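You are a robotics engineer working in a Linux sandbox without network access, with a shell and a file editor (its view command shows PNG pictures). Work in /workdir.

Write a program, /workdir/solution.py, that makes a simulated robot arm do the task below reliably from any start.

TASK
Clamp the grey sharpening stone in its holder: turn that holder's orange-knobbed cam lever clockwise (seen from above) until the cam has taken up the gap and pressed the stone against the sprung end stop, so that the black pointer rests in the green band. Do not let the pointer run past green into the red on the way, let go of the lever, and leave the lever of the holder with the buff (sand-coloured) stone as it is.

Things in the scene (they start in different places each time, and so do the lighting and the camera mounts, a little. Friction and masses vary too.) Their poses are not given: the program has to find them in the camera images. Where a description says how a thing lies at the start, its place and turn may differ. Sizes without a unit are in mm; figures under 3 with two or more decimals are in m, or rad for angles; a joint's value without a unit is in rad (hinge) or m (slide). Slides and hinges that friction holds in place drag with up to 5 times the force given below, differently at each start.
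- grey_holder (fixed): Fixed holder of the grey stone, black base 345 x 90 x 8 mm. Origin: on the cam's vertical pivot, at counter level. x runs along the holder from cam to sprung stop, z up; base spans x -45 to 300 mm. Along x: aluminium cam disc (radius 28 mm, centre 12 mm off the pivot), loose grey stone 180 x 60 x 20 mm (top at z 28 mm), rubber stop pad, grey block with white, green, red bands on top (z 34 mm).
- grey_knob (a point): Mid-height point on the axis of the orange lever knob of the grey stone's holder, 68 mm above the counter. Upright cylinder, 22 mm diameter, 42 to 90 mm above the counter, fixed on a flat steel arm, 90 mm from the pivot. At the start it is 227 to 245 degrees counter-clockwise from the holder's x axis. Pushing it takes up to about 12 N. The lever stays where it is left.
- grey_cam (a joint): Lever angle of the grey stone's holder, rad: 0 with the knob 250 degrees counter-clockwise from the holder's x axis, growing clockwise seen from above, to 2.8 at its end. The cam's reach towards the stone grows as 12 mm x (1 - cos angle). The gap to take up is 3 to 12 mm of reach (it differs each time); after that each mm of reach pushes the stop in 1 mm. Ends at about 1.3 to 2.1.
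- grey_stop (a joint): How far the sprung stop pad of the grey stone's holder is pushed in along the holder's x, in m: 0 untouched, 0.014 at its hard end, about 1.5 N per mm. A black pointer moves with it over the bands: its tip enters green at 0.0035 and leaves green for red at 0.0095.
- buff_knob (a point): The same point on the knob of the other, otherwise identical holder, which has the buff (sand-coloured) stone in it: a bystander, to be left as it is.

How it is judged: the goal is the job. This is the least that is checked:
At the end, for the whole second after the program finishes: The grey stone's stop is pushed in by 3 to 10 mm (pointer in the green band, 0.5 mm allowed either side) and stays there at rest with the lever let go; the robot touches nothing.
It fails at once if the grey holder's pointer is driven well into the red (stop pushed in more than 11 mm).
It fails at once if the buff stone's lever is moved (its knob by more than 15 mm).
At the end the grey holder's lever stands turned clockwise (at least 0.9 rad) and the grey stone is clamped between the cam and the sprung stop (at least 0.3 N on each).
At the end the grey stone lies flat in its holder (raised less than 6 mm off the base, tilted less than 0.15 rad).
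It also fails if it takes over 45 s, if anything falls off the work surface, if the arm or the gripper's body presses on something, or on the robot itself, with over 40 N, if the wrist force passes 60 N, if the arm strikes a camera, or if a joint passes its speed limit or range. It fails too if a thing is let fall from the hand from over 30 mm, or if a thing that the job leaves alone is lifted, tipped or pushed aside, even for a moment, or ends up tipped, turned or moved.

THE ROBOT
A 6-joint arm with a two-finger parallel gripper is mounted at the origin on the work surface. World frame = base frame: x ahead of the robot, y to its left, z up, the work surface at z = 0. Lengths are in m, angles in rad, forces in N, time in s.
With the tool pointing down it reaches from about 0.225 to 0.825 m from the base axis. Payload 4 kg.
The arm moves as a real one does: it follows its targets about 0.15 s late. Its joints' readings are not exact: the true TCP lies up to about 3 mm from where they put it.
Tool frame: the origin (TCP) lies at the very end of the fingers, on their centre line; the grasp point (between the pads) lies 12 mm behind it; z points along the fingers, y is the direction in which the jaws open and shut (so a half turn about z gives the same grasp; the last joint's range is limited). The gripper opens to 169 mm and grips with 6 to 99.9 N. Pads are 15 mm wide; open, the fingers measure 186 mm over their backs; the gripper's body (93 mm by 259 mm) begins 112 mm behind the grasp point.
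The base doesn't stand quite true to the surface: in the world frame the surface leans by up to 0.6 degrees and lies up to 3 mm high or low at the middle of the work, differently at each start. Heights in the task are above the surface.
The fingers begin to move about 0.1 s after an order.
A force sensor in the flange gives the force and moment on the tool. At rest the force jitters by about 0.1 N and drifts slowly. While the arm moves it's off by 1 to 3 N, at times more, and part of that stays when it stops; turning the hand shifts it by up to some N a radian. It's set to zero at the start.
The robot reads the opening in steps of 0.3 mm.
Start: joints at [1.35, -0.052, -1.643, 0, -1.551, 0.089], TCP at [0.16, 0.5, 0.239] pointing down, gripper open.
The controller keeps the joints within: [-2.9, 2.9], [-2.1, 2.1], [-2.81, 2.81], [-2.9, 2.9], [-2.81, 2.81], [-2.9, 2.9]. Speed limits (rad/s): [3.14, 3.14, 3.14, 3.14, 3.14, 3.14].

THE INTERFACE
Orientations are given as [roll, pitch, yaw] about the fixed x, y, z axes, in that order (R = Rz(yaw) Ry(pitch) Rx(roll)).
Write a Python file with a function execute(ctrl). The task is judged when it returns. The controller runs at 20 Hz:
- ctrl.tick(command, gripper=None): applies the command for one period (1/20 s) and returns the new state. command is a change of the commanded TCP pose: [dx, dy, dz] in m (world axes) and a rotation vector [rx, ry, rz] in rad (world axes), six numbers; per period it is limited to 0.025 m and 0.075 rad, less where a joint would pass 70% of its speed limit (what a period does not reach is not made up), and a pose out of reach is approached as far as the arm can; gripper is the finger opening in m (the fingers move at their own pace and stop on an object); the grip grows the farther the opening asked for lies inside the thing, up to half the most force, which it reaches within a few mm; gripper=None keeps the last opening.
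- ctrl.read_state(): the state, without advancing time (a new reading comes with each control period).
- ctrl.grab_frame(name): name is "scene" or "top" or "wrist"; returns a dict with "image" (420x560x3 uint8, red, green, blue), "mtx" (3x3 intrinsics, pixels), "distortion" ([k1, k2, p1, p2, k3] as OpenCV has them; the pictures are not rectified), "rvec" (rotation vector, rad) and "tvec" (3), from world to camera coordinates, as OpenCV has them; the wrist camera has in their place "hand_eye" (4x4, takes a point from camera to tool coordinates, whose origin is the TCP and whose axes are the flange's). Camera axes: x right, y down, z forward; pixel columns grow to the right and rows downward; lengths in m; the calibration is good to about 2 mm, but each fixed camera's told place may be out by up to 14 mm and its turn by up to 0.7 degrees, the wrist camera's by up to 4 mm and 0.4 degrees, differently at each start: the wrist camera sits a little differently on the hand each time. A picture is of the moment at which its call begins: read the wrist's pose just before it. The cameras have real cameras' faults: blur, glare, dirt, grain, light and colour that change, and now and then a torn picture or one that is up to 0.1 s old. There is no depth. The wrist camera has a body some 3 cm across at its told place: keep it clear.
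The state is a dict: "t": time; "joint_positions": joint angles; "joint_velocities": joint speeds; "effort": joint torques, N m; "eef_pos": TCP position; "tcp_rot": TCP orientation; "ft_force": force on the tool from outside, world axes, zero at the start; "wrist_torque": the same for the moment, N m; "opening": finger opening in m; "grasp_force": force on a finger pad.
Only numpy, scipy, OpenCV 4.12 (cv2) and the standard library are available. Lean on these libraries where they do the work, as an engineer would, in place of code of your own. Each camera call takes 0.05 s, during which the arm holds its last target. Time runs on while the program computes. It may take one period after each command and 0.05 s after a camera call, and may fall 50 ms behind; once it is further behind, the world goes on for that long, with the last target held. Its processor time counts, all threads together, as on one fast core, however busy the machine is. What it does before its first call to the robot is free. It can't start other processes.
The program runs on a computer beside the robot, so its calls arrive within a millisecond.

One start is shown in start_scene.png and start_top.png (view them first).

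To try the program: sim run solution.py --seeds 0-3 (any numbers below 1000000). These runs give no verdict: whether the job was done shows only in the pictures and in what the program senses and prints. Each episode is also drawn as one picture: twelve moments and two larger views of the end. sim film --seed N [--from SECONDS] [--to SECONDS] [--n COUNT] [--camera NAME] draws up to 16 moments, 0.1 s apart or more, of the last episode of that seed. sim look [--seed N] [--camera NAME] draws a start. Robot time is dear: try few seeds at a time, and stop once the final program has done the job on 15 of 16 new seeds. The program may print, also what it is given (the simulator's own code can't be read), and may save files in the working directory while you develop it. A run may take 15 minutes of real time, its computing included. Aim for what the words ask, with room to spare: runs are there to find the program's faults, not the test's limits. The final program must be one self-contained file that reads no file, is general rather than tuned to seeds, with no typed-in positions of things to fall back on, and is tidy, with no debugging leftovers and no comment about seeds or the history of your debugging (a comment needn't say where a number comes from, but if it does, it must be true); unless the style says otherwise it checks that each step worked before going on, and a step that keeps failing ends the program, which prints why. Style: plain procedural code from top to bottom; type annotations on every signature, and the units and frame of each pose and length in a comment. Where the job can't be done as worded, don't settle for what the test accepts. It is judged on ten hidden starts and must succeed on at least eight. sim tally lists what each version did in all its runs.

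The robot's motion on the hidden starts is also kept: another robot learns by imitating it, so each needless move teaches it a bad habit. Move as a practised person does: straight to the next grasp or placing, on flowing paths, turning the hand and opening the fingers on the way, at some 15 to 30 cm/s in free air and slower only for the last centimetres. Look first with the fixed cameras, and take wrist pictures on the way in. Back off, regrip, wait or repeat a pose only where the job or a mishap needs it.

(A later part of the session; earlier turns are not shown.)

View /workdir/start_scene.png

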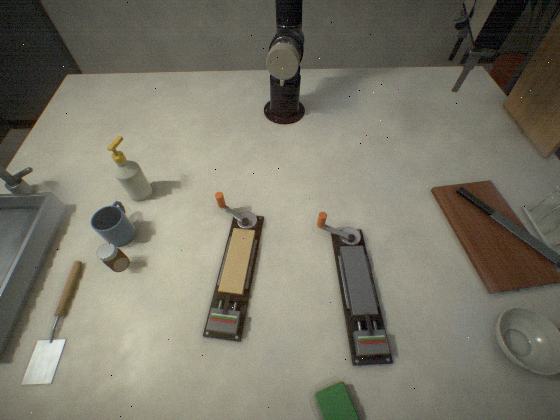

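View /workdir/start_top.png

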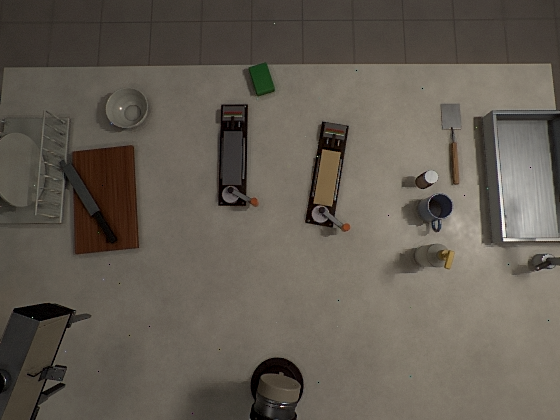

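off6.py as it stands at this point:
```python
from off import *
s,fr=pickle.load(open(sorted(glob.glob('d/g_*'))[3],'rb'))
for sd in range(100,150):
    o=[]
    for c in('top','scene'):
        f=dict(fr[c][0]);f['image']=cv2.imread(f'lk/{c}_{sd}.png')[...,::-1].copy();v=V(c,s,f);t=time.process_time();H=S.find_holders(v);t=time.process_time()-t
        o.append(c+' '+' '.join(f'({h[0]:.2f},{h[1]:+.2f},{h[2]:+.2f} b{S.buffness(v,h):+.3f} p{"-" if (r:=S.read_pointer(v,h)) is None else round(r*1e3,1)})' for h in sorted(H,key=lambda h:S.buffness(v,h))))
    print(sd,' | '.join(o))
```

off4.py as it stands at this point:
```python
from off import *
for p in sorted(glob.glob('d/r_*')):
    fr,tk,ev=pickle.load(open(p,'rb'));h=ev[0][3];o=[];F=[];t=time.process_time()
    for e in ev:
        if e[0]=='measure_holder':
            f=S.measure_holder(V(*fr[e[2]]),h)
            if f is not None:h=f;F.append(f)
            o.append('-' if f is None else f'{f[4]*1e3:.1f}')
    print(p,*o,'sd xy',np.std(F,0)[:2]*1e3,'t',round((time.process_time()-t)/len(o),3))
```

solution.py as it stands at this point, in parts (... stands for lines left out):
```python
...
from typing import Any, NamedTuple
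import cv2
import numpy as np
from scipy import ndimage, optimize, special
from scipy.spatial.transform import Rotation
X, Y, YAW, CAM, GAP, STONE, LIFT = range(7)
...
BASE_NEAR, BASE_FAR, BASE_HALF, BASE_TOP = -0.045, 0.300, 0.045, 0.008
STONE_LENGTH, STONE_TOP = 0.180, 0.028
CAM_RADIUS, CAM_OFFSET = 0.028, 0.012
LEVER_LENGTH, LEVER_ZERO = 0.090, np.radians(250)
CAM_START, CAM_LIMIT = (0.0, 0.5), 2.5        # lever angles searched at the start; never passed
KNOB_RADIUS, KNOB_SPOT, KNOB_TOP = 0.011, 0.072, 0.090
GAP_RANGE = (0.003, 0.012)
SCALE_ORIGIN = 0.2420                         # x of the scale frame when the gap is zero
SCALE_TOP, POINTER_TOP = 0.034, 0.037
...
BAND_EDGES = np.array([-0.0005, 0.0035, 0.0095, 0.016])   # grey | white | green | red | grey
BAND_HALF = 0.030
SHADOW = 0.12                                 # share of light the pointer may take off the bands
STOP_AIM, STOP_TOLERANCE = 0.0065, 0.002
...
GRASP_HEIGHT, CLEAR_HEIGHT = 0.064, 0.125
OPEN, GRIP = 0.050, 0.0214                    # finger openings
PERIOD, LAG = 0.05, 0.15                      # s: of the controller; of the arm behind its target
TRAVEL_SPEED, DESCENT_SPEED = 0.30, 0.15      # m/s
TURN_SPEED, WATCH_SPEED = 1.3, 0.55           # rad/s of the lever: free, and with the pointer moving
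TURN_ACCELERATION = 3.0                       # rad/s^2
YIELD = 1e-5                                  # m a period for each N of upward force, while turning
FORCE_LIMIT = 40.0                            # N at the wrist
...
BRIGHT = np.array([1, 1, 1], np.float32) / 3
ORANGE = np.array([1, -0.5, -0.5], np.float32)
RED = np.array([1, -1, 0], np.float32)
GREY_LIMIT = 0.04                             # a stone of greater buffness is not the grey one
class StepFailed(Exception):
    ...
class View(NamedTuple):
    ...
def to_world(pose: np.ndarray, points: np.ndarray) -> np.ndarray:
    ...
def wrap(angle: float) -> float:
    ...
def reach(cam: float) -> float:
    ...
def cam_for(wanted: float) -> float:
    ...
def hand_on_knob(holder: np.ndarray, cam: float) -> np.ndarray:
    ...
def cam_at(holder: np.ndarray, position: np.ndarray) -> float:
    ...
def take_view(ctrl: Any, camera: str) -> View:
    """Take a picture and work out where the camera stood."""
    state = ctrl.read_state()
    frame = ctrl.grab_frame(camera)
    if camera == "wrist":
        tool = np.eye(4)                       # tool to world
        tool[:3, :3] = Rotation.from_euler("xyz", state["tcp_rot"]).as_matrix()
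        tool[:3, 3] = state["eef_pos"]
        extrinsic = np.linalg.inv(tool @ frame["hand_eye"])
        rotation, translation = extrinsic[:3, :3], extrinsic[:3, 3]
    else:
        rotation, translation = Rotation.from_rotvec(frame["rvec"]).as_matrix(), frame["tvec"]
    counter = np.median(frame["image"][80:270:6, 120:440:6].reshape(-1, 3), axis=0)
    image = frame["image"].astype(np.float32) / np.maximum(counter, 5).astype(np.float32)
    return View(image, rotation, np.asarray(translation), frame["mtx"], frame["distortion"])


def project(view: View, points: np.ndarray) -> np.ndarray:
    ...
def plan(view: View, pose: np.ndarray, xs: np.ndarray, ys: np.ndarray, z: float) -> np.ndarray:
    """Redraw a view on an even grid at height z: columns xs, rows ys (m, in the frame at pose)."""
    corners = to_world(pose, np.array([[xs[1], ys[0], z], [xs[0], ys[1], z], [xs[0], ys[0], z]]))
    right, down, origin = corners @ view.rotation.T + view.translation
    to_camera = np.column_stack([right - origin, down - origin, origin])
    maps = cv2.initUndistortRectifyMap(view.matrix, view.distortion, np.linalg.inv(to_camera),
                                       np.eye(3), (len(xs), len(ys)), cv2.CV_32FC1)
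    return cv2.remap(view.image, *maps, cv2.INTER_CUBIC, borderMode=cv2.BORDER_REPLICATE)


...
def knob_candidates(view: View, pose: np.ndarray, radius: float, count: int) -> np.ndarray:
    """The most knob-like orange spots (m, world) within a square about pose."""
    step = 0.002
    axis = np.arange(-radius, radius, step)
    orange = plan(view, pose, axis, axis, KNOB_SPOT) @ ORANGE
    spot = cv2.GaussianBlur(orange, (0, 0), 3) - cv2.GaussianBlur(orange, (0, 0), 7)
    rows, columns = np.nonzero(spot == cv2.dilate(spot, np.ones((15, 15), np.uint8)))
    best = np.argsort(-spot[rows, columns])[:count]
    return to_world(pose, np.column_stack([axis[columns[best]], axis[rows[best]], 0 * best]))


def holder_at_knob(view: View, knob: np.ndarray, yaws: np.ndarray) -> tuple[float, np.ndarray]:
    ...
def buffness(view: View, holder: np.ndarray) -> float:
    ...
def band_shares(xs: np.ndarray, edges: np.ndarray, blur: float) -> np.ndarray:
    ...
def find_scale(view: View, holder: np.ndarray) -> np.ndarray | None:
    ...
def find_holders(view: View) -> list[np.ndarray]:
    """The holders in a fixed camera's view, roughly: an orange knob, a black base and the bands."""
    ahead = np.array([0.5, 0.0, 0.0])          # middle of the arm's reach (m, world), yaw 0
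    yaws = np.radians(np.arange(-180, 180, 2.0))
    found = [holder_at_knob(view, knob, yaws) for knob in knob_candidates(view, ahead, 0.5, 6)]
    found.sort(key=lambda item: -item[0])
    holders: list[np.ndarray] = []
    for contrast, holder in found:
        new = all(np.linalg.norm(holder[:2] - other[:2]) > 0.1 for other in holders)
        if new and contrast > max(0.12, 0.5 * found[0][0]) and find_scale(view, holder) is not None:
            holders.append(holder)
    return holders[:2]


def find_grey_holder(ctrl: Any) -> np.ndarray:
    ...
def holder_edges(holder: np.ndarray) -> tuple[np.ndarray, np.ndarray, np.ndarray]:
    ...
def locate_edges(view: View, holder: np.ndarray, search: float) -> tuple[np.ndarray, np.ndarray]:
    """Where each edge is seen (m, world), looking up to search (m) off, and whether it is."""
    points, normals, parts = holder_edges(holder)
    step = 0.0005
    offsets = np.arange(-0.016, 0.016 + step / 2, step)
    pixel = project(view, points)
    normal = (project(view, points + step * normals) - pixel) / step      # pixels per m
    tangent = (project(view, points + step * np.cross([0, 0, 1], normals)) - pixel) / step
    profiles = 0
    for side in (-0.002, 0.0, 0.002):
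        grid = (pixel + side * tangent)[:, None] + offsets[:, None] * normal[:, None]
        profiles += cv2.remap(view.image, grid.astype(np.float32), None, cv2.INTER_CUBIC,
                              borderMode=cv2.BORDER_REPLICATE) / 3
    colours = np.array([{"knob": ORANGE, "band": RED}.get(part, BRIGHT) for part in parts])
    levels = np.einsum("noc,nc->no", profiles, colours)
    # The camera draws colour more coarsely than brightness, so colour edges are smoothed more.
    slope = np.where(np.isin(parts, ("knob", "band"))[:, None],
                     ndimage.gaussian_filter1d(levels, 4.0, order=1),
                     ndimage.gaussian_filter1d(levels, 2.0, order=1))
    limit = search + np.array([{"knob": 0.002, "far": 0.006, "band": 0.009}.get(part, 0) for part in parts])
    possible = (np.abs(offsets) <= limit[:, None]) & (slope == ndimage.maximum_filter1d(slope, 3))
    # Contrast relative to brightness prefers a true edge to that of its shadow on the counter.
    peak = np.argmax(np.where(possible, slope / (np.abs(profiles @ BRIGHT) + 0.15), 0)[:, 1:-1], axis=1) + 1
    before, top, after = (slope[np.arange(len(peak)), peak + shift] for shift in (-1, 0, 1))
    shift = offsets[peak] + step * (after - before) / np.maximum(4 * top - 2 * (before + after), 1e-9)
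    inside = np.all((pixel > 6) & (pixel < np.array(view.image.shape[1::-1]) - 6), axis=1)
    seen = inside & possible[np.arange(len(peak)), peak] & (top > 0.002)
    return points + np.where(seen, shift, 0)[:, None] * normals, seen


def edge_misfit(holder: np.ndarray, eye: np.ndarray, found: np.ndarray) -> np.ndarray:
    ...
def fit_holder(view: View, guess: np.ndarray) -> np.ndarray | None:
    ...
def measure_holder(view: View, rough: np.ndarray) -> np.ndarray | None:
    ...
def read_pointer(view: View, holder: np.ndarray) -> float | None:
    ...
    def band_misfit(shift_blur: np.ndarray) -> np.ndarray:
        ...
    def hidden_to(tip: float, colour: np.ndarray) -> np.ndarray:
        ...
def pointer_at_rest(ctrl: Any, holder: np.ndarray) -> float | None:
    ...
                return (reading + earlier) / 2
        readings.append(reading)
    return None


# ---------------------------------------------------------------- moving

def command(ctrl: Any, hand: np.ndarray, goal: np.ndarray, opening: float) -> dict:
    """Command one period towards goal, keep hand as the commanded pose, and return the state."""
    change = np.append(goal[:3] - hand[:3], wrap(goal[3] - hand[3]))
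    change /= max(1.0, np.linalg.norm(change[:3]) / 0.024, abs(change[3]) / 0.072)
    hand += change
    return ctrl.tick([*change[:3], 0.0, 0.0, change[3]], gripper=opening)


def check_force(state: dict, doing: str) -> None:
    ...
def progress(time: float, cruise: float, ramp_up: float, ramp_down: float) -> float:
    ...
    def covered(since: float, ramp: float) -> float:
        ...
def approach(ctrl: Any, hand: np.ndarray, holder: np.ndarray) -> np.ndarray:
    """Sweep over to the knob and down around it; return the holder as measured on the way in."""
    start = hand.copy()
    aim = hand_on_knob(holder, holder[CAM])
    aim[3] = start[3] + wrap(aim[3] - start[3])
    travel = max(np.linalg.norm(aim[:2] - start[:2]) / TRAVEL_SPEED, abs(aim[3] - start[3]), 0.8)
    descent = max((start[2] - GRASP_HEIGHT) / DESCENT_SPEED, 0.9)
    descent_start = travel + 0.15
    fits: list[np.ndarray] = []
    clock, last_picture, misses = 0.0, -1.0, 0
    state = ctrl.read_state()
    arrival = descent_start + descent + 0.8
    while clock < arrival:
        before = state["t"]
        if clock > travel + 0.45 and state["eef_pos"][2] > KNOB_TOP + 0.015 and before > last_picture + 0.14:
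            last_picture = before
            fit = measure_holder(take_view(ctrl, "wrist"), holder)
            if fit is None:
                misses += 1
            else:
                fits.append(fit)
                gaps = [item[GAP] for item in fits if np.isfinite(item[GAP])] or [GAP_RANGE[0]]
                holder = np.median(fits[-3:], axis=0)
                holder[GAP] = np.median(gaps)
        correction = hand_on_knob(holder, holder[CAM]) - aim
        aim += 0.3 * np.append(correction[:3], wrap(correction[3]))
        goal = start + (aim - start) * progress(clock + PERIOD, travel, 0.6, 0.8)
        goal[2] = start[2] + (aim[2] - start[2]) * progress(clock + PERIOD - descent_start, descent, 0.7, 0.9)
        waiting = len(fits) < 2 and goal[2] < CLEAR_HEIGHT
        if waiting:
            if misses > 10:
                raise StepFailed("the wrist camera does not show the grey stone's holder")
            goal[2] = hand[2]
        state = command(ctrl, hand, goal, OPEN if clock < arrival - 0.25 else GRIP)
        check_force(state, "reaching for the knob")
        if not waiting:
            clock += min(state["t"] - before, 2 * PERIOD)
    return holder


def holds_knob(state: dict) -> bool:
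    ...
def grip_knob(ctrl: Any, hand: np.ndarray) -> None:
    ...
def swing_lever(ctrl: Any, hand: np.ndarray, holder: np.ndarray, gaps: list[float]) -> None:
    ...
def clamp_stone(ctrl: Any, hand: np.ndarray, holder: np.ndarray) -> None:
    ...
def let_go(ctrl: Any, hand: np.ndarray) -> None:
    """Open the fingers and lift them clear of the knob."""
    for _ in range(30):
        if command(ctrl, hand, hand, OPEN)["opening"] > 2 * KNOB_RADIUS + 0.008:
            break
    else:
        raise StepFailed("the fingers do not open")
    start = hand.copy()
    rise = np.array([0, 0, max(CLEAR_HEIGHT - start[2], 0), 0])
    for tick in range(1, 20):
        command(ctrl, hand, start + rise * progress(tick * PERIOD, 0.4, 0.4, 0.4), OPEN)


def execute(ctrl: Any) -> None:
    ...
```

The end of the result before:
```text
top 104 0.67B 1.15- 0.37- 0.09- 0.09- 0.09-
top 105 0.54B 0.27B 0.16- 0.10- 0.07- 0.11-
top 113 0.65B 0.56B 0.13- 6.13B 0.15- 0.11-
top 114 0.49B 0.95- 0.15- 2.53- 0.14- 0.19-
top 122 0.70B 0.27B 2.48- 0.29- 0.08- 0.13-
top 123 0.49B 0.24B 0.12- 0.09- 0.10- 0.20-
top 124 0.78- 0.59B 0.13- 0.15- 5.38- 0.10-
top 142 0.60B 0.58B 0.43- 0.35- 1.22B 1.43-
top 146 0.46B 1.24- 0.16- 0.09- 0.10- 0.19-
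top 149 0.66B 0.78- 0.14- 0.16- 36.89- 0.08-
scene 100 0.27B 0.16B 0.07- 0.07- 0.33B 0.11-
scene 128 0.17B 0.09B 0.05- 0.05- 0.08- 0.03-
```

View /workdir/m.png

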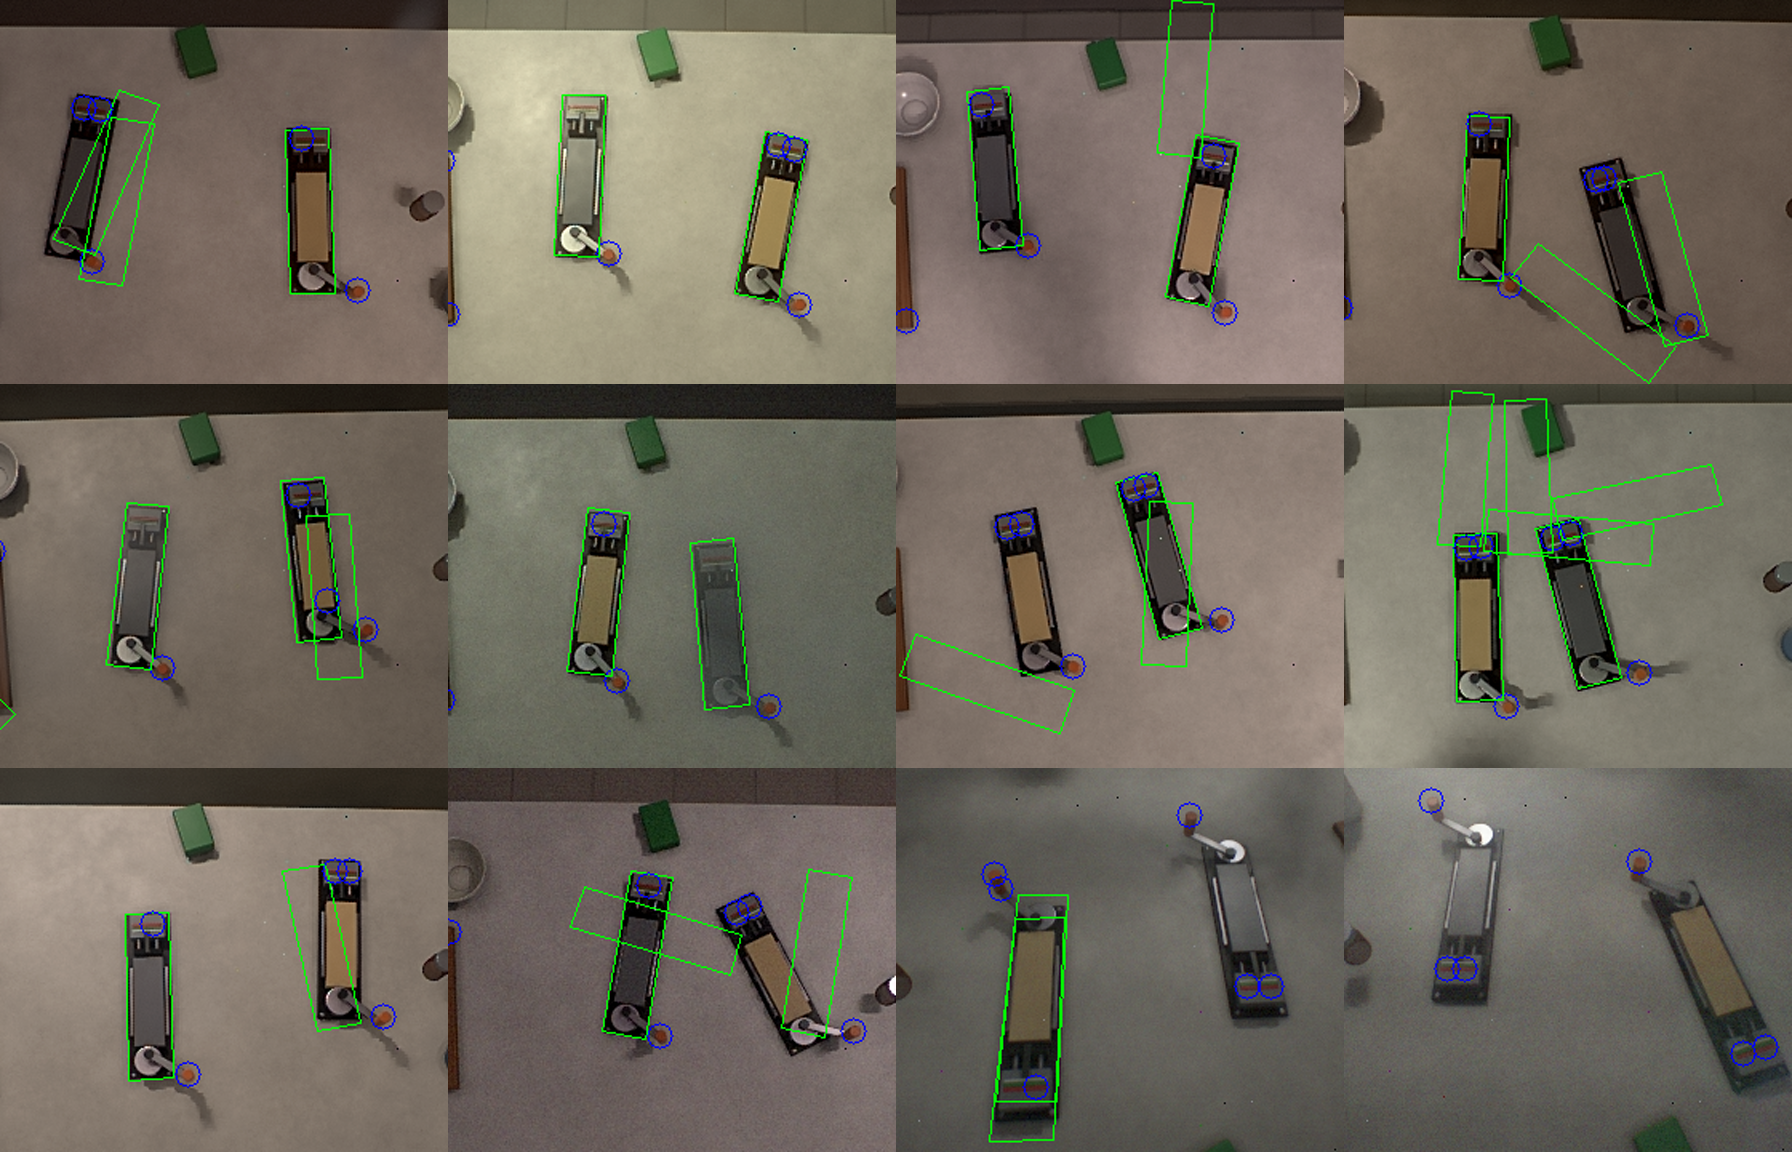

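```bash
cd /workdir; python3 - <<'E'
s=open('solution.py').read()
def rep(a,b):
    global s
    assert s.count(a)==1,a
    s=s.replace(a,b)
rep('return cv2.remap(view.image, *maps, cv2.INTER_CUBIC, borderMode=cv2.BORDER_REPLICATE)','return cv2.remap(view.image, *maps, cv2.INTER_CUBIC, borderMode=cv2.BORDER_REPLICATE).clip(min=0)')
rep('np.ones((15, 15), np.uint8)','np.ones((31, 31), np.uint8)')
rep('max(0.12, 0.5 * found[0][0])','max(0.08, 0.3 * found[0][0])')
rep('ahead, 0.5, 6)','ahead, 0.5, 7)')
open('solution.py','w').write(s)
E
python3 off6.py | awk '{n=gsub(/\(/,"("); if(n!=4) print; else ok++} END{print ok" with 2+2"}'; python3 off6.py > o6.txt; python3 - <<'E'
import re,numpy as np
for l in open('/workdir/o6.txt'):
    a,b=[[tuple(map(float,m)) for m in re.findall(r'\(([-+.\d]+),([-+.\d]+),([-+.\d]+) b([-+.\d]+)',p)] for p in l.split('|')]
    if len(a)==2==len(b) and (max(np.hypot(x[0]-y[0],x[1]-y[1]) for x,y in zip(a,b))>.09 or a[0][3]>.02 or a[1][3]<.06): print('odd',l)
E
python3 off4.py
```

```text
50 with 2+2
odd 128 top (0.47,-0.21,-0.10 b-0.031 p-0.1) (0.64,+0.15,+0.17 b+0.142 p0.2) | scene (0.38,-0.19,-0.10 b-0.009 p0.2) (0.57,+0.18,+0.14 b+0.104 p-0.8)

d/r_0.0038_0.5181.pkl 7.6 7.2 6.3 6.3 5.3 5.4 5.3 5.0 sd xy [0.2129 0.1477] t 0.031
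d/r_0.0087_0.5371.pkl 4.9 4.5 4.6 4.7 4.5 4.7 4.5 4.3 sd xy [0.3445 0.0845] t 0.035
d/r_0.0100_0.5439.pkl 9.9 9.7 9.9 9.6 9.5 9.4 9.4 9.8 sd xy [0.3593 0.1385] t 0.03
d/r_0.0121_0.5152.pkl 7.8 7.8 8.0 7.8 7.7 7.6 8.0 8.1 sd xy [0.17   0.1054] t 0.031
d/r_0.0152_0.5266.pkl 10.2 9.8 10.3 9.7 10.0 9.9 9.9 10.0 sd xy [0.0762 0.1847] t 0.032
d/r_0.0240_0.5179.pkl 7.6 7.7 8.0 7.9 7.5 7.8 7.9 6.6 sd xy [0.203  0.1579] t 0.03
d/r_0.0276_0.5238.pkl 12.9 13.1 13.3 12.9 12.8 12.8 12.7 12.8 sd xy [0.0935 0.079 ] t 0.034
d/r_0.0282_0.5087.pkl 10.2 10.2 10.2 9.7 10.6 10.0 10.3 10.4 sd xy [0.2133 0.08  ] t 0.03
d/r_0.0291_0.5253.pkl 11.4 11.5 11.4 10.8 11.0 11.5 11.4 10.9 sd xy [0.1799 0.2024] t 0.034
d/r_0.0302_0.5340.pkl 8.0 8.2 7.8 7.5 7.7 7.7 7.7 7.5 sd xy [0.2463 0.2911] t 0.041
d/r_0.0423_0.5357.pkl 9.9 9.7 9.3 9.6 9.4 9.5 9.8 9.5 sd xy [0.1739 0.1194] t 0.031
d/r_0.0470_0.5307.pkl 4.7 4.1 4.4 4.1 3.9 3.9 4.1 3.8 sd xy [0.0983 0.1226] t 0.033
d/r_0.0480_0.5044.pkl 9.7 9.7 9.4 9.1 9.3 8.9 8.6 9.0 sd xy [0.0966 0.3405] t 0.029
d/r_0.0633_0.5243.pkl 8.2 7.7 7.8 7.5 7.3 7.8 7.0 7.0 sd xy [0.1588 0.1232] t 0.031
```

```bash
cd /workdir; python3 - <<'E'
s=open('solution.py').read()
def rep(a,b):
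    global s
    assert s.count(a)==1,a
    s=s.replace(a,b)
rep("# The camera draws colour more coarsely than brightness, so colour edges are smoothed more.","# Colour edges are noisier than brightness edges, so they are smoothed more.")
rep('''    """Open the fingers and lift them clear of the knob."""
    for _ in range(30):
        if command(ctrl, hand, hand, OPEN)''','''    """Take the load off the lever, open the fingers and lift them clear of the knob."""
    start = hand_of(ctrl.read_state())
    for _ in range(30):
        if command(ctrl, hand, start, OPEN)''')
rep('''    start = hand.copy()
    rise''','''    rise''')
rep('''    state = ctrl.read_state()
    hand = np.append(state["eef_pos"], state["tcp_rot"][2])
''','''    hand = hand_of(ctrl.read_state())          # the commanded pose from here on
''')
rep('def command(','''def hand_of(state: dict) -> np.ndarray:
    """The hand as the robot reads it."""
    return np.append(state["eef_pos"], state["tcp_rot"][2])


def command(''')
rep('''    """Sweep over to the knob and down around it; return the holder as measured on the way in."""''','''    """Sweep over to the knob and down around it; return the holder as measured on the way in.

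    The descent waits above the knob only if the wrist camera has not yet measured the holder.
    """''')
rep('''    aim = hand_on_knob(holder, holder[CAM])
''','''    aim = hand_on_knob(holder, holder[CAM])    # eased towards the latest measurement
''')
rep('''    travel = max(''','''    # Times (s): of each move at full speed, then of the descent's start and end on the clock.
    travel = max(''')
rep('''    arrival = descent_start + descent + 0.8
''','')
rep('''    descent_start = travel + 0.15
''','''    descent_start = travel + 0.15
    arrival = descent_start + descent + 0.8
''')
rep('''        state = command(ctrl, hand, goal, OPEN if''','''        # The fingers are ordered shut a little early, so that they meet the knob as the hand arrives.
        state = command(ctrl, hand, goal, OPEN if''')
open('solution.py','w').write(s)
E
cat solution.py; awk 'length>112' solution.py
```

```text
"""Clamp the grey sharpening stone by turning its holder's cam lever.

The fixed cameras find the grey stone's holder. Wrist pictures on the way in give its pivot, lever
angle and gap. The hand takes the knob and swings it about the pivot while the fixed cameras watch
the pointer, then lets go.

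Lengths are in m, angles in rad and times in s unless a comment says otherwise. Frames:
  world:  the robot's base frame, z up from the counter.
  holder: origin on the cam's pivot at counter level, x towards the sprung stop, z up.
  scale:  the holder's axes, moved along x so that the pointer's tip lies at x = the stop's travel.
A "holder" is an array: pivot X, Y (world), YAW of its x axis (world), CAM (lever angle, clockwise),
GAP (cam reach to take up), STONE (x of the stone's near end, holder), LIFT (z of its origin, world).
A "hand" is an array: TCP x, y, z and the yaw of the tool's x axis (world), fingers pointing down.
"""
from typing import Any, NamedTuple

import cv2
import numpy as np
from scipy import ndimage, optimize, special
from scipy.spatial.transform import Rotation

X, Y, YAW, CAM, GAP, STONE, LIFT = range(7)

# The holder (m and rad, holder frame).
BASE_NEAR, BASE_FAR, BASE_HALF, BASE_TOP = -0.045, 0.300, 0.045, 0.008
STONE_LENGTH, STONE_TOP = 0.180, 0.028
CAM_RADIUS, CAM_OFFSET = 0.028, 0.012
LEVER_LENGTH, LEVER_ZERO = 0.090, np.radians(250)
CAM_START, CAM_LIMIT = (0.0, 0.5), 2.5        # lever angles searched at the start; never passed
KNOB_RADIUS, KNOB_SPOT, KNOB_TOP = 0.011, 0.072, 0.090
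GAP_RANGE = (0.003, 0.012)
SCALE_ORIGIN = 0.2420                         # x of the scale frame when the gap is zero
SCALE_TOP, POINTER_TOP = 0.034, 0.037

# The bands and the stop's travel (m, scale frame).
BAND_EDGES = np.array([-0.0005, 0.0035, 0.0095, 0.016])   # grey | white | green | red | grey
BAND_HALF = 0.030
SHADOW = 0.12                                 # share of light the pointer may take off the bands
STOP_AIM, STOP_TOLERANCE = 0.0065, 0.002

# The hand (m; heights are those of the TCP, world frame).
GRASP_HEIGHT, CLEAR_HEIGHT = 0.064, 0.125
OPEN, GRIP = 0.050, 0.0214                    # finger openings
PERIOD, LAG = 0.05, 0.15                      # s: of the controller; of the arm behind its target
TRAVEL_SPEED, DESCENT_SPEED = 0.30, 0.15      # m/s
TURN_SPEED, WATCH_SPEED = 1.3, 0.55           # rad/s of the lever: free, and with the pointer moving
TURN_ACCELERATION = 3.0                       # rad/s^2
YIELD = 1e-5                                  # m a period for each N of upward force, while turning
FORCE_LIMIT = 40.0                            # N at the wrist

# Weights of red, green and blue that bring out each kind of edge.
BRIGHT = np.array([1, 1, 1], np.float32) / 3
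ORANGE = np.array([1, -0.5, -0.5], np.float32)
RED = np.array([1, -1, 0], np.float32)
GREY_LIMIT = 0.04                             # a stone of greater buffness is not the grey one


class StepFailed(Exception):
    """A step did not work; the message says why."""


class View(NamedTuple):
    """A picture with its camera model."""
    image: np.ndarray        # RGB, scaled so that the counter is about (1, 1, 1)
    rotation: np.ndarray     # world to camera
    translation: np.ndarray  # m, world to camera
    matrix: np.ndarray       # pixels
    distortion: np.ndarray


# ---------------------------------------------------------------- geometry

def to_world(pose: np.ndarray, points: np.ndarray) -> np.ndarray:
    """Take points (m) from the frame at pose (x, y, yaw; world) to the world frame."""
    cos, sin = np.cos(pose[YAW]), np.sin(pose[YAW])
    return points @ np.array([[cos, sin, 0], [-sin, cos, 0], [0, 0, 1]]) + [pose[X], pose[Y], 0]


def wrap(angle: float) -> float:
    """The same angle within -pi..pi."""
    return (angle + np.pi) % (2 * np.pi) - np.pi


def reach(cam: float) -> float:
    """The cam's reach towards the stone (m) at a lever angle."""
    return CAM_OFFSET * (1 - np.cos(cam))


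def cam_for(wanted: float) -> float:
    """The lever angle that gives the wanted reach (m)."""
    return float(np.arccos(np.clip(1 - wanted / CAM_OFFSET, np.cos(CAM_LIMIT), 1)))


def hand_on_knob(holder: np.ndarray, cam: float) -> np.ndarray:
    """The hand on the knob at a lever angle: jaws across the lever, camera over the pivot."""
    bearing = holder[YAW] + LEVER_ZERO - cam   # of the knob from the pivot, world
    return np.array([holder[X] + LEVER_LENGTH * np.cos(bearing),
                     holder[Y] + LEVER_LENGTH * np.sin(bearing), GRASP_HEIGHT, bearing - np.pi])


def cam_at(holder: np.ndarray, position: np.ndarray) -> float:
    """The lever angle that puts the knob at a position (m, world)."""
    bearing = np.arctan2(position[1] - holder[Y], position[0] - holder[X])
    return wrap(holder[YAW] + LEVER_ZERO - bearing)


# ---------------------------------------------------------------- pictures

def take_view(ctrl: Any, camera: str) -> View:
    """Take a picture and work out where the camera stood."""
    state = ctrl.read_state()
    frame = ctrl.grab_frame(camera)
    if camera == "wrist":
        tool = np.eye(4)                       # tool to world
        tool[:3, :3] = Rotation.from_euler("xyz", state["tcp_rot"]).as_matrix()
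        tool[:3, 3] = state["eef_pos"]
        extrinsic = np.linalg.inv(tool @ frame["hand_eye"])
        rotation, translation = extrinsic[:3, :3], extrinsic[:3, 3]
    else:
        rotation, translation = Rotation.from_rotvec(frame["rvec"]).as_matrix(), frame["tvec"]
    counter = np.median(frame["image"][80:270:6, 120:440:6].reshape(-1, 3), axis=0)
    image = frame["image"].astype(np.float32) / np.maximum(counter, 5).astype(np.float32)
    return View(image, rotation, np.asarray(translation), frame["mtx"], frame["distortion"])


def project(view: View, points: np.ndarray) -> np.ndarray:
    """Pixel positions of points (m, world)."""
    pixels, _ = cv2.projectPoints(points.reshape(-1, 3), cv2.Rodrigues(view.rotation)[0],
                                  view.translation, view.matrix, view.distortion)
    return pixels.reshape(points.shape[:-1] + (2,))


def plan(view: View, pose: np.ndarray, xs: np.ndarray, ys: np.ndarray, z: float) -> np.ndarray:
    """Redraw a view on an even grid at height z: columns xs, rows ys (m, in the frame at pose)."""
    corners = to_world(pose, np.array([[xs[1], ys[0], z], [xs[0], ys[1], z], [xs[0], ys[0], z]]))
    right, down, origin = corners @ view.rotation.T + view.translation
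    to_camera = np.column_stack([right - origin, down - origin, origin])
    maps = cv2.initUndistortRectifyMap(view.matrix, view.distortion, np.linalg.inv(to_camera),
                                       np.eye(3), (len(xs), len(ys)), cv2.CV_32FC1)
    return cv2.remap(view.image, *maps, cv2.INTER_CUBIC, borderMode=cv2.BORDER_REPLICATE).clip(min=0)


# ---------------------------------------------------------------- finding the holders

def knob_candidates(view: View, pose: np.ndarray, radius: float, count: int) -> np.ndarray:
    """The most knob-like orange spots (m, world) within a square about pose."""
    step = 0.002
    axis = np.arange(-radius, radius, step)
    orange = plan(view, pose, axis, axis, KNOB_SPOT) @ ORANGE
    spot = cv2.GaussianBlur(orange, (0, 0), 3) - cv2.GaussianBlur(orange, (0, 0), 7)
    rows, columns = np.nonzero(spot == cv2.dilate(spot, np.ones((31, 31), np.uint8)))
    best = np.argsort(-spot[rows, columns])[:count]
    return to_world(pose, np.column_stack([axis[columns[best]], axis[rows[best]], 0 * best]))


def holder_at_knob(view: View, knob: np.ndarray, yaws: np.ndarray) -> tuple[float, np.ndarray]:
    """The holder whose black base fits best beside a knob (m, world), and its contrast (0..1)."""
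    step = 0.003
    axis = np.arange(-0.42, 0.42, step)
    bright = plan(view, np.array([knob[0], knob[1], 0.0]), axis, axis, BASE_TOP / 2) @ BRIGHT
    along, across = np.linspace(BASE_NEAR + 0.01, BASE_FAR - 0.01, 20), np.linspace(-0.03, 0.03, 4)
    # Outline points and outward normals as complex numbers (m, holder frame).
    outline = np.concatenate([along + 1j * BASE_HALF, along - 1j * BASE_HALF,
                              BASE_NEAR + 1j * across, BASE_FAR + 1j * across])
    outward = np.repeat([1j, -1j, -1, 1], [len(along), len(along), len(across), len(across)])
    yaw, cam = (grid.ravel() for grid in np.meshgrid(yaws, np.linspace(*CAM_START, 11)))
    pivot = -LEVER_LENGTH * np.exp(1j * (yaw + LEVER_ZERO - cam))   # from the knob, world axes
    sides = []
    for offset in (0.007, -0.005):
        points = pivot[:, None] + np.exp(1j * yaw)[:, None] * (outline + offset * outward)
        columns, rows = (((part - axis[0]) / step).astype(np.float32)
                         for part in (points.real, points.imag))
        sides.append(cv2.remap(bright, columns, rows, cv2.INTER_LINEAR))
    contrast = np.mean((sides[0] - sides[1]) / (sides[0] + sides[1] + 0.1), axis=1)
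    best = int(np.argmax(contrast))
    return float(contrast[best]), np.array([
        knob[0] + pivot[best].real, knob[1] + pivot[best].imag, yaw[best], cam[best],
        np.mean(GAP_RANGE), CAM_RADIUS - CAM_OFFSET + reach(cam[best]) + 0.001, 0.0])


def buffness(view: View, holder: np.ndarray) -> float:
    """How much redder than blue the stone is, against the counter beside it: about 0 for grey."""
    ys = np.linspace(-0.08, 0.08, 33)
    patch = plan(view, holder, np.linspace(0.05, 0.18, 27), ys, STONE_TOP)
    stone = np.median(patch[np.abs(ys) < 0.017], axis=(0, 1))
    counter = np.median(patch[np.abs(ys) > 0.062], axis=(0, 1))
    colour = stone / np.maximum(counter, 0.05)
    return float((colour[0] - colour[2]) / max(colour.sum(), 0.05))


def band_shares(xs: np.ndarray, edges: np.ndarray, blur: float) -> np.ndarray:
    """The share that each stretch between edges has in a blurred picture at xs (all in m)."""
    past = special.ndtr((xs[:, None] - edges) / blur)
    return -np.diff(past, axis=1, prepend=1, append=0)


def find_scale(view: View, holder: np.ndarray) -> np.ndarray | None:
    """The scale frame's pose (x, y, yaw; world) as this view has it, or None if no bands show."""
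    step = 0.001
    scale = to_world(holder, np.array([SCALE_ORIGIN + holder[GAP], 0, 0]))
    scale[YAW] = holder[YAW]
    xs, ys = np.arange(-0.010, 0.0261, step), np.arange(-0.038, 0.0381, step)
    pattern = np.outer(band_shares(ys, np.array([-BAND_HALF, BAND_HALF]), 0.0015)[:, 1],
                       band_shares(xs, BAND_EDGES, 0.0015) @ [0, 0, -0.5, 1, 0]).astype(np.float32)
    axis = np.arange(-0.08, 0.0801, step)
    redness = plan(view, scale, axis, axis, SCALE_TOP) @ RED
    _, likeness, _, (column, row) = cv2.minMaxLoc(cv2.matchTemplate(redness, pattern, cv2.TM_CCOEFF_NORMED))
    scale[:2] = to_world(scale, np.array([axis[column] - xs[0], axis[row] - ys[0], 0]))[:2]
    return scale if likeness > 0.6 else None


def find_holders(view: View) -> list[np.ndarray]:
    """The holders in a fixed camera's view, roughly: an orange knob, a black base and the bands."""
    ahead = np.array([0.5, 0.0, 0.0])          # middle of the arm's reach (m, world), yaw 0
    yaws = np.radians(np.arange(-180, 180, 2.0))
    found = [holder_at_knob(view, knob, yaws) for knob in knob_candidates(view, ahead, 0.5, 7)]
    found.sort(key=lambda item: -item[0])
    holders: list[np.ndarray] = []
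    for contrast, holder in found:
        new = all(np.linalg.norm(holder[:2] - other[:2]) > 0.1 for other in holders)
        if new and contrast > max(0.08, 0.3 * found[0][0]) and find_scale(view, holder) is not None:
            holders.append(holder)
    return holders[:2]


def find_grey_holder(ctrl: Any) -> np.ndarray:
    """Find the grey stone's holder roughly, with the fixed cameras."""
    for attempt, camera in enumerate(("top", "scene") * 3):
        view = take_view(ctrl, camera)
        holders = find_holders(view)
        # Comparing both stones is surest; later attempts make do with one.
        if len(holders) >= (2 if attempt < 2 else 1):
            holder = min(holders, key=lambda item: buffness(view, item))
            if buffness(view, holder) < GREY_LIMIT:
                return holder
    raise StepFailed("the fixed cameras show no holder with a grey stone")


# ---------------------------------------------------------------- measuring the holder from above

def holder_edges(holder: np.ndarray) -> tuple[np.ndarray, np.ndarray, np.ndarray]:
    """Points (m, world) on the holder's edges, their normals (world) and the part each is of.

    Along its normal, each edge rises in the colour of its part.
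    """
    rim = np.exp(1j * np.radians(np.linspace(30, 190, 7)))
    round_knob = np.exp(1j * (LEVER_ZERO - holder[CAM] + np.radians(np.linspace(-90, 90, 7))))
    disc = -CAM_OFFSET * np.exp(-1j * holder[CAM])
    knob = LEVER_LENGTH * np.exp(1j * (LEVER_ZERO - holder[CAM]))
    along = np.linspace(0.0, 0.21, 8)
    across = 1j * np.array([-0.025, -0.020, 0.020, 0.025])
    # Part, points and normals as complex numbers (m, holder frame), height.
    edges = [("base", along + 1j * BASE_HALF, 1j, BASE_TOP),
             ("base", along - 1j * BASE_HALF, -1j, BASE_TOP),
             ("end", BASE_NEAR + 1j * np.array([-0.018, -0.01, 0.02, 0.028]), -1, BASE_TOP),
             ("disc", disc + (CAM_RADIUS - 0.001) * rim, -rim, STONE_TOP),
             ("knob", knob + KNOB_RADIUS * round_knob, -round_knob, KNOB_TOP),
             ("near", holder[STONE] + across, 1, STONE_TOP),
             ("far", holder[STONE] + STONE_LENGTH + across, -1, STONE_TOP),
             ("band", SCALE_ORIGIN + holder[GAP] + BAND_EDGES[2] + 0.8 * across, 1, SCALE_TOP)]
    sizes = [len(edge[1]) for edge in edges]
    points = np.concatenate([edge[1] for edge in edges])
    heights = np.repeat([edge[3] for edge in edges], sizes) + holder[LIFT]
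    normals = np.concatenate([edge[2] + 0 * edge[1] for edge in edges]) * np.exp(1j * holder[YAW])
    return (to_world(holder, np.column_stack([points.real, points.imag, heights])),
            np.column_stack([normals.real, normals.imag, 0 * heights]),
            np.repeat([edge[0] for edge in edges], sizes))


def locate_edges(view: View, holder: np.ndarray, search: float) -> tuple[np.ndarray, np.ndarray]:
    """Where each edge is seen (m, world), looking up to search (m) off, and whether it is."""
    points, normals, parts = holder_edges(holder)
    step = 0.0005
    offsets = np.arange(-0.016, 0.016 + step / 2, step)
    pixel = project(view, points)
    normal = (project(view, points + step * normals) - pixel) / step      # pixels per m
    tangent = (project(view, points + step * np.cross([0, 0, 1], normals)) - pixel) / step
    profiles = 0
    for side in (-0.002, 0.0, 0.002):
        grid = (pixel + side * tangent)[:, None] + offsets[:, None] * normal[:, None]
        profiles += cv2.remap(view.image, grid.astype(np.float32), None, cv2.INTER_CUBIC,
                              borderMode=cv2.BORDER_REPLICATE) / 3
    colours = np.array([{"knob": ORANGE, "band": RED}.get(part, BRIGHT) for part in parts])
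< truncated lines 284-290 >
...3))
    # Contrast relative to brightness prefers a true edge to that of its shadow on the counter.
    peak = np.argmax(np.where(possible, slope / (np.abs(profiles @ BRIGHT) + 0.15), 0)[:, 1:-1], axis=1) + 1
    before, top, after = (slope[np.arange(len(peak)), peak + shift] for shift in (-1, 0, 1))
    shift = offsets[peak] + step * (after - before) / np.maximum(4 * top - 2 * (before + after), 1e-9)
    inside = np.all((pixel > 6) & (pixel < np.array(view.image.shape[1::-1]) - 6), axis=1)
    seen = inside & possible[np.arange(len(peak)), peak] & (top > 0.002)
    return points + np.where(seen, shift, 0)[:, None] * normals, seen


def edge_misfit(holder: np.ndarray, eye: np.ndarray, found: np.ndarray) -> np.ndarray:
    """How far (m) the rays from eye through the found points (world) pass the holder's edges."""
    points, normals, _ = holder_edges(holder)
    hits = eye + (found - eye) * (points[:, 2:] - eye[2]) / (found[:, 2:] - eye[2])
    return np.sum((hits - points) * normals, axis=1)


def fit_holder(view: View, guess: np.ndarray) -> np.ndarray | None:
    """Fit the holder to a wrist picture; None if it does not fit, GAP is NaN if out of sight.

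    LIFT takes up every error of height, so that the stone's length sets the scale.
    """
    eye = -view.rotation.T @ view.translation  # the camera's place, world
    noise = 0.0006                             # m, of an edge's place
    view = view._replace(image=view.image ** 2)   # gamma undone, so that blur shifts no edges
    holder = guess
    parts = holder_edges(guess)[2]
    # First the parts that fix the pose; then, from that pose, the stone's ends and the bands too.
    for search, lift, skipped in ((0.008, 0.0005, ("near", "far", "band")), (0.004, 0.01, ()), (0.002, 0.01, ())):
        spread = np.array([0.02, 0.02, 0.1, 0.3, 0.02, 0.02, lift])   # how far the guess may be out
        found, seen = locate_edges(view, holder, search)
        seen &= ~np.isin(parts, skipped)
        holder = optimize.least_squares(
            lambda trial: np.append(edge_misfit(trial, eye, found)[seen] / noise, (trial - guess) / spread),
            holder, x_scale=spread, loss="soft_l1", max_nfev=25, xtol=1e-4).x
    good = parts[seen & (np.abs(edge_misfit(holder, eye, found)) < 0.002)].tolist()
    if good.count("knob") < 4 or good.count("base") < 8 or good.count("end") + good.count("disc") < 6:
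        return None
    if min(good.count(part) for part in ("near", "far", "band")) < 2:
        holder[GAP] = np.nan
    return holder


def measure_holder(view: View, rough: np.ndarray) -> np.ndarray | None:
    """Measure the holder in a wrist picture, starting from a rough estimate of it."""
    knob = knob_candidates(view, hand_on_knob(rough, rough[CAM])[[0, 1, 3]], 0.05, 1)[0]
    _, guess = holder_at_knob(view, knob, rough[YAW] + np.radians(np.arange(-8, 8.1, 1.0)))
    for cam in rough[CAM] + np.array([0.0, 0.1, -0.1]):
        guess[CAM] = cam
        guess[:2] += knob[:2] - hand_on_knob(guess, cam)[:2]
        holder = fit_holder(view, guess)
        if holder is not None:
            return holder if buffness(view, holder) < GREY_LIMIT else None
    return None


# ---------------------------------------------------------------- reading the pointer

def read_pointer(view: View, holder: np.ndarray) -> float | None:
    """The stop's travel (m) that the pointer shows, or None if it is not clearly seen."""
    scale = find_scale(view, holder)
    if scale is None:
        return None

    # Fit the bands beside the pointer, then the tip that hides them along the middle.
    xs, ys = np.arange(-0.008, 0.024, 0.0005), np.arange(-0.024, 0.0241, 0.001)
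    patch = plan(view, scale, xs, ys, SCALE_TOP)
    beside = patch[np.abs(ys) > 0.0095].mean(axis=0)
    middle = patch[np.abs(ys) < 0.0025].mean(axis=0)

    def band_misfit(shift_blur: np.ndarray) -> np.ndarray:
        shares = band_shares(xs - shift_blur[0], BAND_EDGES, shift_blur[1])
        return (shares @ np.linalg.lstsq(shares, beside, rcond=None)[0] - beside).ravel()

    shift, blur = optimize.least_squares(band_misfit, [0, 0.0015], x_scale=0.001, max_nfev=8,
                                         bounds=([-0.003, 0.0006], [0.003, 0.003])).x
    xs = xs - shift
    shares = band_shares(xs, BAND_EDGES, blur)
    colours = np.linalg.lstsq(shares, beside, rcond=None)[0]
    black = middle[xs < -0.004].mean(axis=0)
    contrast = float((beside[xs < -0.004].mean(axis=0) - black) @ BRIGHT)

    def hidden_to(tip: float, colour: np.ndarray) -> np.ndarray:
        """The colours along xs if the bands are covered with colour up to tip (m, scale frame)."""
        edges = np.append(tip, np.maximum(BAND_EDGES, tip))
        return band_shares(xs, edges, blur) @ np.vstack([colour, colours])

    tips = np.arange(-0.003, 0.0151, 0.0002)
    errors = []
    for tip in tips:
        misfit = hidden_to(tip, black) - middle
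        # Allow for the pointer's shadow, which dims the bands just past the tip but keeps their hue.
        shadow = hidden_to(tip, 0 * black) * np.exp(-np.maximum(xs - tip, 0) / 0.006)[:, None]
        depth = np.clip(np.sum(shadow * misfit) / np.sum(shadow ** 2), 0, SHADOW)
        errors.append(np.mean((misfit - depth * shadow) ** 2))
    if contrast < 0.04 or np.sqrt(min(errors)) > 0.4 * contrast:
        return None

    # The pointer stands above the bands, so a camera behind its tip sees that too far on.
    sight = np.append(scale[:2], SCALE_TOP) + view.rotation.T @ view.translation   # m, world
    slant = (sight[0] * np.cos(holder[YAW]) + sight[1] * np.sin(holder[YAW])) / -sight[2]
    return float(tips[np.argmin(errors)] - max(slant, 0) * (POINTER_TOP - SCALE_TOP))


def pointer_at_rest(ctrl: Any, holder: np.ndarray) -> float | None:
    """The stop's travel (m) once two readings agree, or None if the cameras give no such pair."""
    readings: list[float] = []
    for camera in ("scene",) * 4 + ("top",) * 4:
        reading = read_pointer(take_view(ctrl, camera), holder)
        if reading is None:
            continue
        for earlier in readings:
            if abs(reading - earlier) < 0.001:
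                return (reading + earlier) / 2
        readings.append(reading)
    return None


# ---------------------------------------------------------------- moving

def hand_of(state: dict) -> np.ndarray:
    """The hand as the robot reads it."""
    return np.append(state["eef_pos"], state["tcp_rot"][2])


def command(ctrl: Any, hand: np.ndarray, goal: np.ndarray, opening: float) -> dict:
    """Command one period towards goal, keep hand as the commanded pose, and return the state."""
    change = np.append(goal[:3] - hand[:3], wrap(goal[3] - hand[3]))
    change /= max(1.0, np.linalg.norm(change[:3]) / 0.024, abs(change[3]) / 0.072)
    hand += change
    return ctrl.tick([*change[:3], 0.0, 0.0, change[3]], gripper=opening)


def check_force(state: dict, doing: str) -> None:
    """End the job if the wrist meets far more force than the lever takes."""
    force = np.linalg.norm(state["ft_force"])
    if force > FORCE_LIMIT:
        raise StepFailed(f"{force:.0f} N at the wrist while {doing}")


def progress(time: float, cruise: float, ramp_up: float, ramp_down: float) -> float:
    """The share done of a move that would take cruise at full speed and has smooth ramps (all s)."""
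    def covered(since: float, ramp: float) -> float:
        share = np.clip(since / ramp, 0, 1)
        return ramp * (share ** 3 - share ** 4 / 2) + max(since - ramp, 0)

    braking = cruise + (ramp_up - ramp_down) / 2
    return (covered(time, ramp_up) - covered(time - braking, ramp_down)) / cruise


def approach(ctrl: Any, hand: np.ndarray, holder: np.ndarray) -> np.ndarray:
    """Sweep over to the knob and down around it; return the holder as measured on the way in.

    The descent waits above the knob only if the wrist camera has not yet measured the holder.
    """
    start = hand.copy()
    aim = hand_on_knob(holder, holder[CAM])    # eased towards the latest measurement
    aim[3] = start[3] + wrap(aim[3] - start[3])
    # Times (s): of each move at full speed, then of the descent's start and end on the clock.
    travel = max(np.linalg.norm(aim[:2] - start[:2]) / TRAVEL_SPEED, abs(aim[3] - start[3]), 0.8)
    descent = max((start[2] - GRASP_HEIGHT) / DESCENT_SPEED, 0.9)
    descent_start = travel + 0.15
    arrival = descent_start + descent + 0.8
    fits: list[np.ndarray] = []
    clock, last_picture, misses = 0.0, -1.0, 0
    state = ctrl.read_state()
    while clock < arrival:
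        before = state["t"]
        if clock > travel + 0.45 and state["eef_pos"][2] > KNOB_TOP + 0.015 and before > last_picture + 0.14:
            last_picture = before
            fit = measure_holder(take_view(ctrl, "wrist"), holder)
            if fit is None:
                misses += 1
            else:
                fits.append(fit)
                gaps = [item[GAP] for item in fits if np.isfinite(item[GAP])] or [GAP_RANGE[0]]
                holder = np.median(fits[-3:], axis=0)
                holder[GAP] = np.median(gaps)
        correction = hand_on_knob(holder, holder[CAM]) - aim
        aim += 0.3 * np.append(correction[:3], wrap(correction[3]))
        goal = start + (aim - start) * progress(clock + PERIOD, travel, 0.6, 0.8)
        goal[2] = start[2] + (aim[2] - start[2]) * progress(clock + PERIOD - descent_start, descent, 0.7, 0.9)
        waiting = len(fits) < 2 and goal[2] < CLEAR_HEIGHT
        if waiting:
            if misses > 10:
                raise StepFailed("the wrist camera does not show the grey stone's holder")
            goal[2] = hand[2]
        # The fingers are ordered shut a little early, so that they meet the knob as the hand arrives.
        state = command(ctrl, hand, goal, OPEN if clock < arrival - 0.25 else GRIP)
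        check_force(state, "reaching for the knob")
        if not waiting:
            clock += min(state["t"] - before, 2 * PERIOD)
    return holder


def holds_knob(state: dict) -> bool:
    """Whether the fingers press on something as thick as the knob."""
    return state["grasp_force"] > 3.0 and abs(state["opening"] - 2 * KNOB_RADIUS) < 0.003


def grip_knob(ctrl: Any, hand: np.ndarray) -> None:
    """Close the fingers lightly on the knob."""
    for _ in range(40):
        state = command(ctrl, hand, hand, GRIP)
        check_force(state, "gripping the knob")
        if holds_knob(state):
            return
    raise StepFailed(f"no knob between the fingers (opening {state['opening'] * 1000:.1f} mm)")


def swing_lever(ctrl: Any, hand: np.ndarray, holder: np.ndarray, gaps: list[float]) -> None:
    """Swing the knob until the cam has taken up the gap and the pointer is mid-green.

    The gap is the median of the estimates in gaps (m); pointer readings on the way add to them.
    """
    gap = float(np.median(gaps))
    cam, speed = cam_at(holder, hand), 0.0     # commanded lever angle and its rate
    state = ctrl.read_state()
    direction = np.sign(cam_for(gap + STOP_AIM) - cam_at(holder, state["eef_pos"]))
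    last_picture = last_held = state["t"]
    deadline = state["t"] + 7.0
    while state["t"] < deadline:
        actual = cam_at(holder, state["eef_pos"])
        elapsed = PERIOD
        if reach(actual) > gap - 0.001 and state["t"] > last_picture + 0.19:
            last_picture, elapsed = state["t"], 2 * PERIOD
            reading = read_pointer(take_view(ctrl, "scene"), holder)
            if reading is not None and reading > 0.0015:
                gaps.append(reach(actual) - reading)
                gap = float(np.median(gaps))
        # The arm gives under the load, so go by where the lever is and how far it will run on.
        coming = actual + direction * speed * LAG
        left = direction * (cam_for(gap + STOP_AIM) - coming)
        if left < 0.01:
            return
        free = max(cam_for(gap) - coming, 0)
        speed = min(speed + TURN_ACCELERATION * elapsed, TURN_SPEED,
                    np.sqrt(WATCH_SPEED ** 2 + 2 * TURN_ACCELERATION * free),
                    np.sqrt(TURN_ACCELERATION * left))
        cam += direction * min(speed * elapsed, left)
        goal = hand_on_knob(holder, cam)
        goal[2] = hand[2] + YIELD * state["ft_force"][2]
        state = command(ctrl, hand, goal, GRIP)
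        check_force(state, "turning the lever")
        if holds_knob(state):
            last_held = state["t"]
        elif state["t"] > last_held + 0.5:
            raise StepFailed("the knob slipped out of the fingers")
    raise StepFailed("the lever did not come round in time")


def clamp_stone(ctrl: Any, hand: np.ndarray, holder: np.ndarray) -> None:
    """Turn the lever until the pointer rests near the middle of the green band."""
    gaps = [float(np.clip(holder[GAP], *GAP_RANGE))]
    for _ in range(4):
        swing_lever(ctrl, hand, holder, gaps)
        for _ in range(3):
            state = command(ctrl, hand, hand, GRIP)
        stop = pointer_at_rest(ctrl, holder)
        if stop is None:
            raise StepFailed("the lever is turned as far as measured, but no camera shows the pointer")
        if abs(stop - STOP_AIM) < STOP_TOLERANCE:
            return
        gaps.append(reach(cam_at(holder, state["eef_pos"])) - max(stop, 0.0))
    raise StepFailed(f"the pointer will not settle in mid-green (it shows {stop * 1000:.1f} mm)")


def let_go(ctrl: Any, hand: np.ndarray) -> None:
    """Take the load off the lever, open the fingers and lift them clear of the knob."""
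    start = hand_of(ctrl.read_state())
    for _ in range(30):
        if command(ctrl, hand, start, OPEN)["opening"] > 2 * KNOB_RADIUS + 0.008:
            break
    else:
        raise StepFailed("the fingers do not open")
    rise = np.array([0, 0, max(CLEAR_HEIGHT - start[2], 0), 0])
    for tick in range(1, 20):
        command(ctrl, hand, start + rise * progress(tick * PERIOD, 0.4, 0.4, 0.4), OPEN)


def execute(ctrl: Any) -> None:
    """Do the job; if a step fails, say why and leave the lever free."""
    hand = hand_of(ctrl.read_state())          # the commanded pose from here on
    try:
        holder = find_grey_holder(ctrl)
        try:
            holder = approach(ctrl, hand, holder)
            grip_knob(ctrl, hand)
            clamp_stone(ctrl, hand, holder)
        finally:
            let_go(ctrl, hand)
        stop = pointer_at_rest(ctrl, holder)
        if stop is None:
            raise StepFailed("no camera shows the pointer after letting go")
        if not BAND_EDGES[1] < stop < BAND_EDGES[2]:
            raise StepFailed(f"the pointer left the green band on letting go ({stop * 1000:.1f} mm)")
        print(f"Clamped: the pointer shows {stop * 1000:.1f} mm, in the green band.")
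    except StepFailed as failure:
        print(f"Stopped: {failure}.")
    for search, lift, skipped in ((0.008, 0.0005, ("near", "far", "band")), (0.004, 0.01, ()), (0.002, 0.01, ())):
```

```bash
cd /workdir; python3 - <<'E'
s=open('solution.py').read()
def rep(a,b):
    global s
    assert s.count(a)==1,a
    s=s.replace(a,b)
rep('''    for search, lift, skipped in ((0.008, 0.0005, ("near", "far", "band")), (0.004, 0.01, ()), (0.002, 0.01, ())):
''','''    # Each round: how far to look for edges (m), how free LIFT is (m), and the parts left out.
    rounds = (0.008, 0.0005, ("near", "far", "band")), (0.004, 0.01, ()), (0.002, 0.01, ())
    for search, lift, skipped in rounds:
''')
rep('[0.0, 0.1, -0.1]','[0.0, 0.1, -0.1, 0.2, -0.2]')
rep('KNOB_RADIUS, KNOB_SPOT, KNOB_TOP = 0.011, 0.072, 0.090','KNOB_RADIUS, KNOB_TOP = 0.011, 0.090\nKNOB_SPOT = 0.072                             # height of the middle of the orange that a camera sees')
rep('''(0.0, 0.5), 2.5        # lever angles searched at the start; never passed''','''(0.0, 0.5), 2.5        # lever angles: searched at the start; most ever aimed for''')
rep('''The hand takes the knob and swings it about the pivot while the fixed cameras watch
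the pointer''','''The hand takes the knob and swings it about the pivot while the scene camera watches
the pointer''')
rep('''"""The most knob-like orange spots (m, world) within a square about pose."""''','''"""The most knob-like orange spots (m, world) up to radius (m) from pose (x, y, yaw; world)."""''')
rep('''"""The holder whose black base fits best beside a knob (m, world), and its contrast (0..1)."""''','''"""The contrast (0..1) and the holder whose black base fits best beside a knob (m, world)."""''')
open('solution.py','w').write(s)
E
sim run solution.py --seeds 200-207
```

```text
seed 200: ran (9.1 s)
  peaks (forces smoothed over 0.04 s; joint_speed as a share of its limit): {'wrist_N': 7.44, 'joint_speed': 0.48}
  printed:
    Clamped: the pointer shows 7.2 mm, in the green band.
seed 201: ran (8.7 s)
  peaks (forces smoothed over 0.04 s; joint_speed as a share of its limit): {'wrist_N': 9.98, 'joint_speed': 0.48}
  printed:
    Clamped: the pointer shows 7.4 mm, in the green band.
seed 202: ran (9.0 s)
  peaks (forces smoothed over 0.04 s; joint_speed as a share of its limit): {'wrist_N': 19.2, 'joint_speed': 0.49}
  printed:
    Clamped: the pointer shows 8.4 mm, in the green band.
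seed 203: ran (8.8 s)
  peaks (forces smoothed over 0.04 s; joint_speed as a share of its limit): {'wrist_N': 18.21, 'joint_speed': 0.39}
  printed:
    Clamped: the pointer shows 6.4 mm, in the green band.
seed 204: ran (9.0 s)
  peaks (forces smoothed over 0.04 s; joint_speed as a share of its limit): {'wrist_N': 18.46, 'joint_speed': 0.48}
  printed:
    Clamped: the pointer shows 7.2 mm, in the green band.
seed 205: ran (8.55 s)
  peaks (forces smoothed over 0.04 s; joint_speed as a share of its limit): {'wrist_N': 10.24, 'joint_speed': 0.47}
  printed:
    Clamped: the pointer shows 6.4 mm, in the green band.
seed 206: ran (8.95 s)
  peaks (forces smoothed over 0.04 s; joint_speed as a share of its limit): {'wrist_N': 12.89, 'joint_speed': 0.49}
  printed:
    Clamped: the pointer shows 7.7 mm, in the green band.
seed 207: ran (9.2 s)
  peaks (forces smoothed over 0.04 s; joint_speed as a share of its limit): {'wrist_N': 15.17, 'joint_speed': 0.5}
  printed:
    Clamped: the pointer shows 6.2 mm, in the green band.
seed 200 drawn, picture: /workdir/pics/film_36_200.png
seed 201 drawn, picture: /workdir/pics/film_36_201.png
seed 202 drawn, picture: /workdir/pics/film_36_202.png
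seed 203 drawn, picture: /workdir/pics/film_36_203.png
seed 204 drawn, picture: /workdir/pics/film_36_204.png
seed 205 drawn, picture: /workdir/pics/film_36_205.png
seed 206 drawn, picture: /workdir/pics/film_36_206.png
seed 207 drawn, picture: /workdir/pics/film_36_207.png
8 run
```

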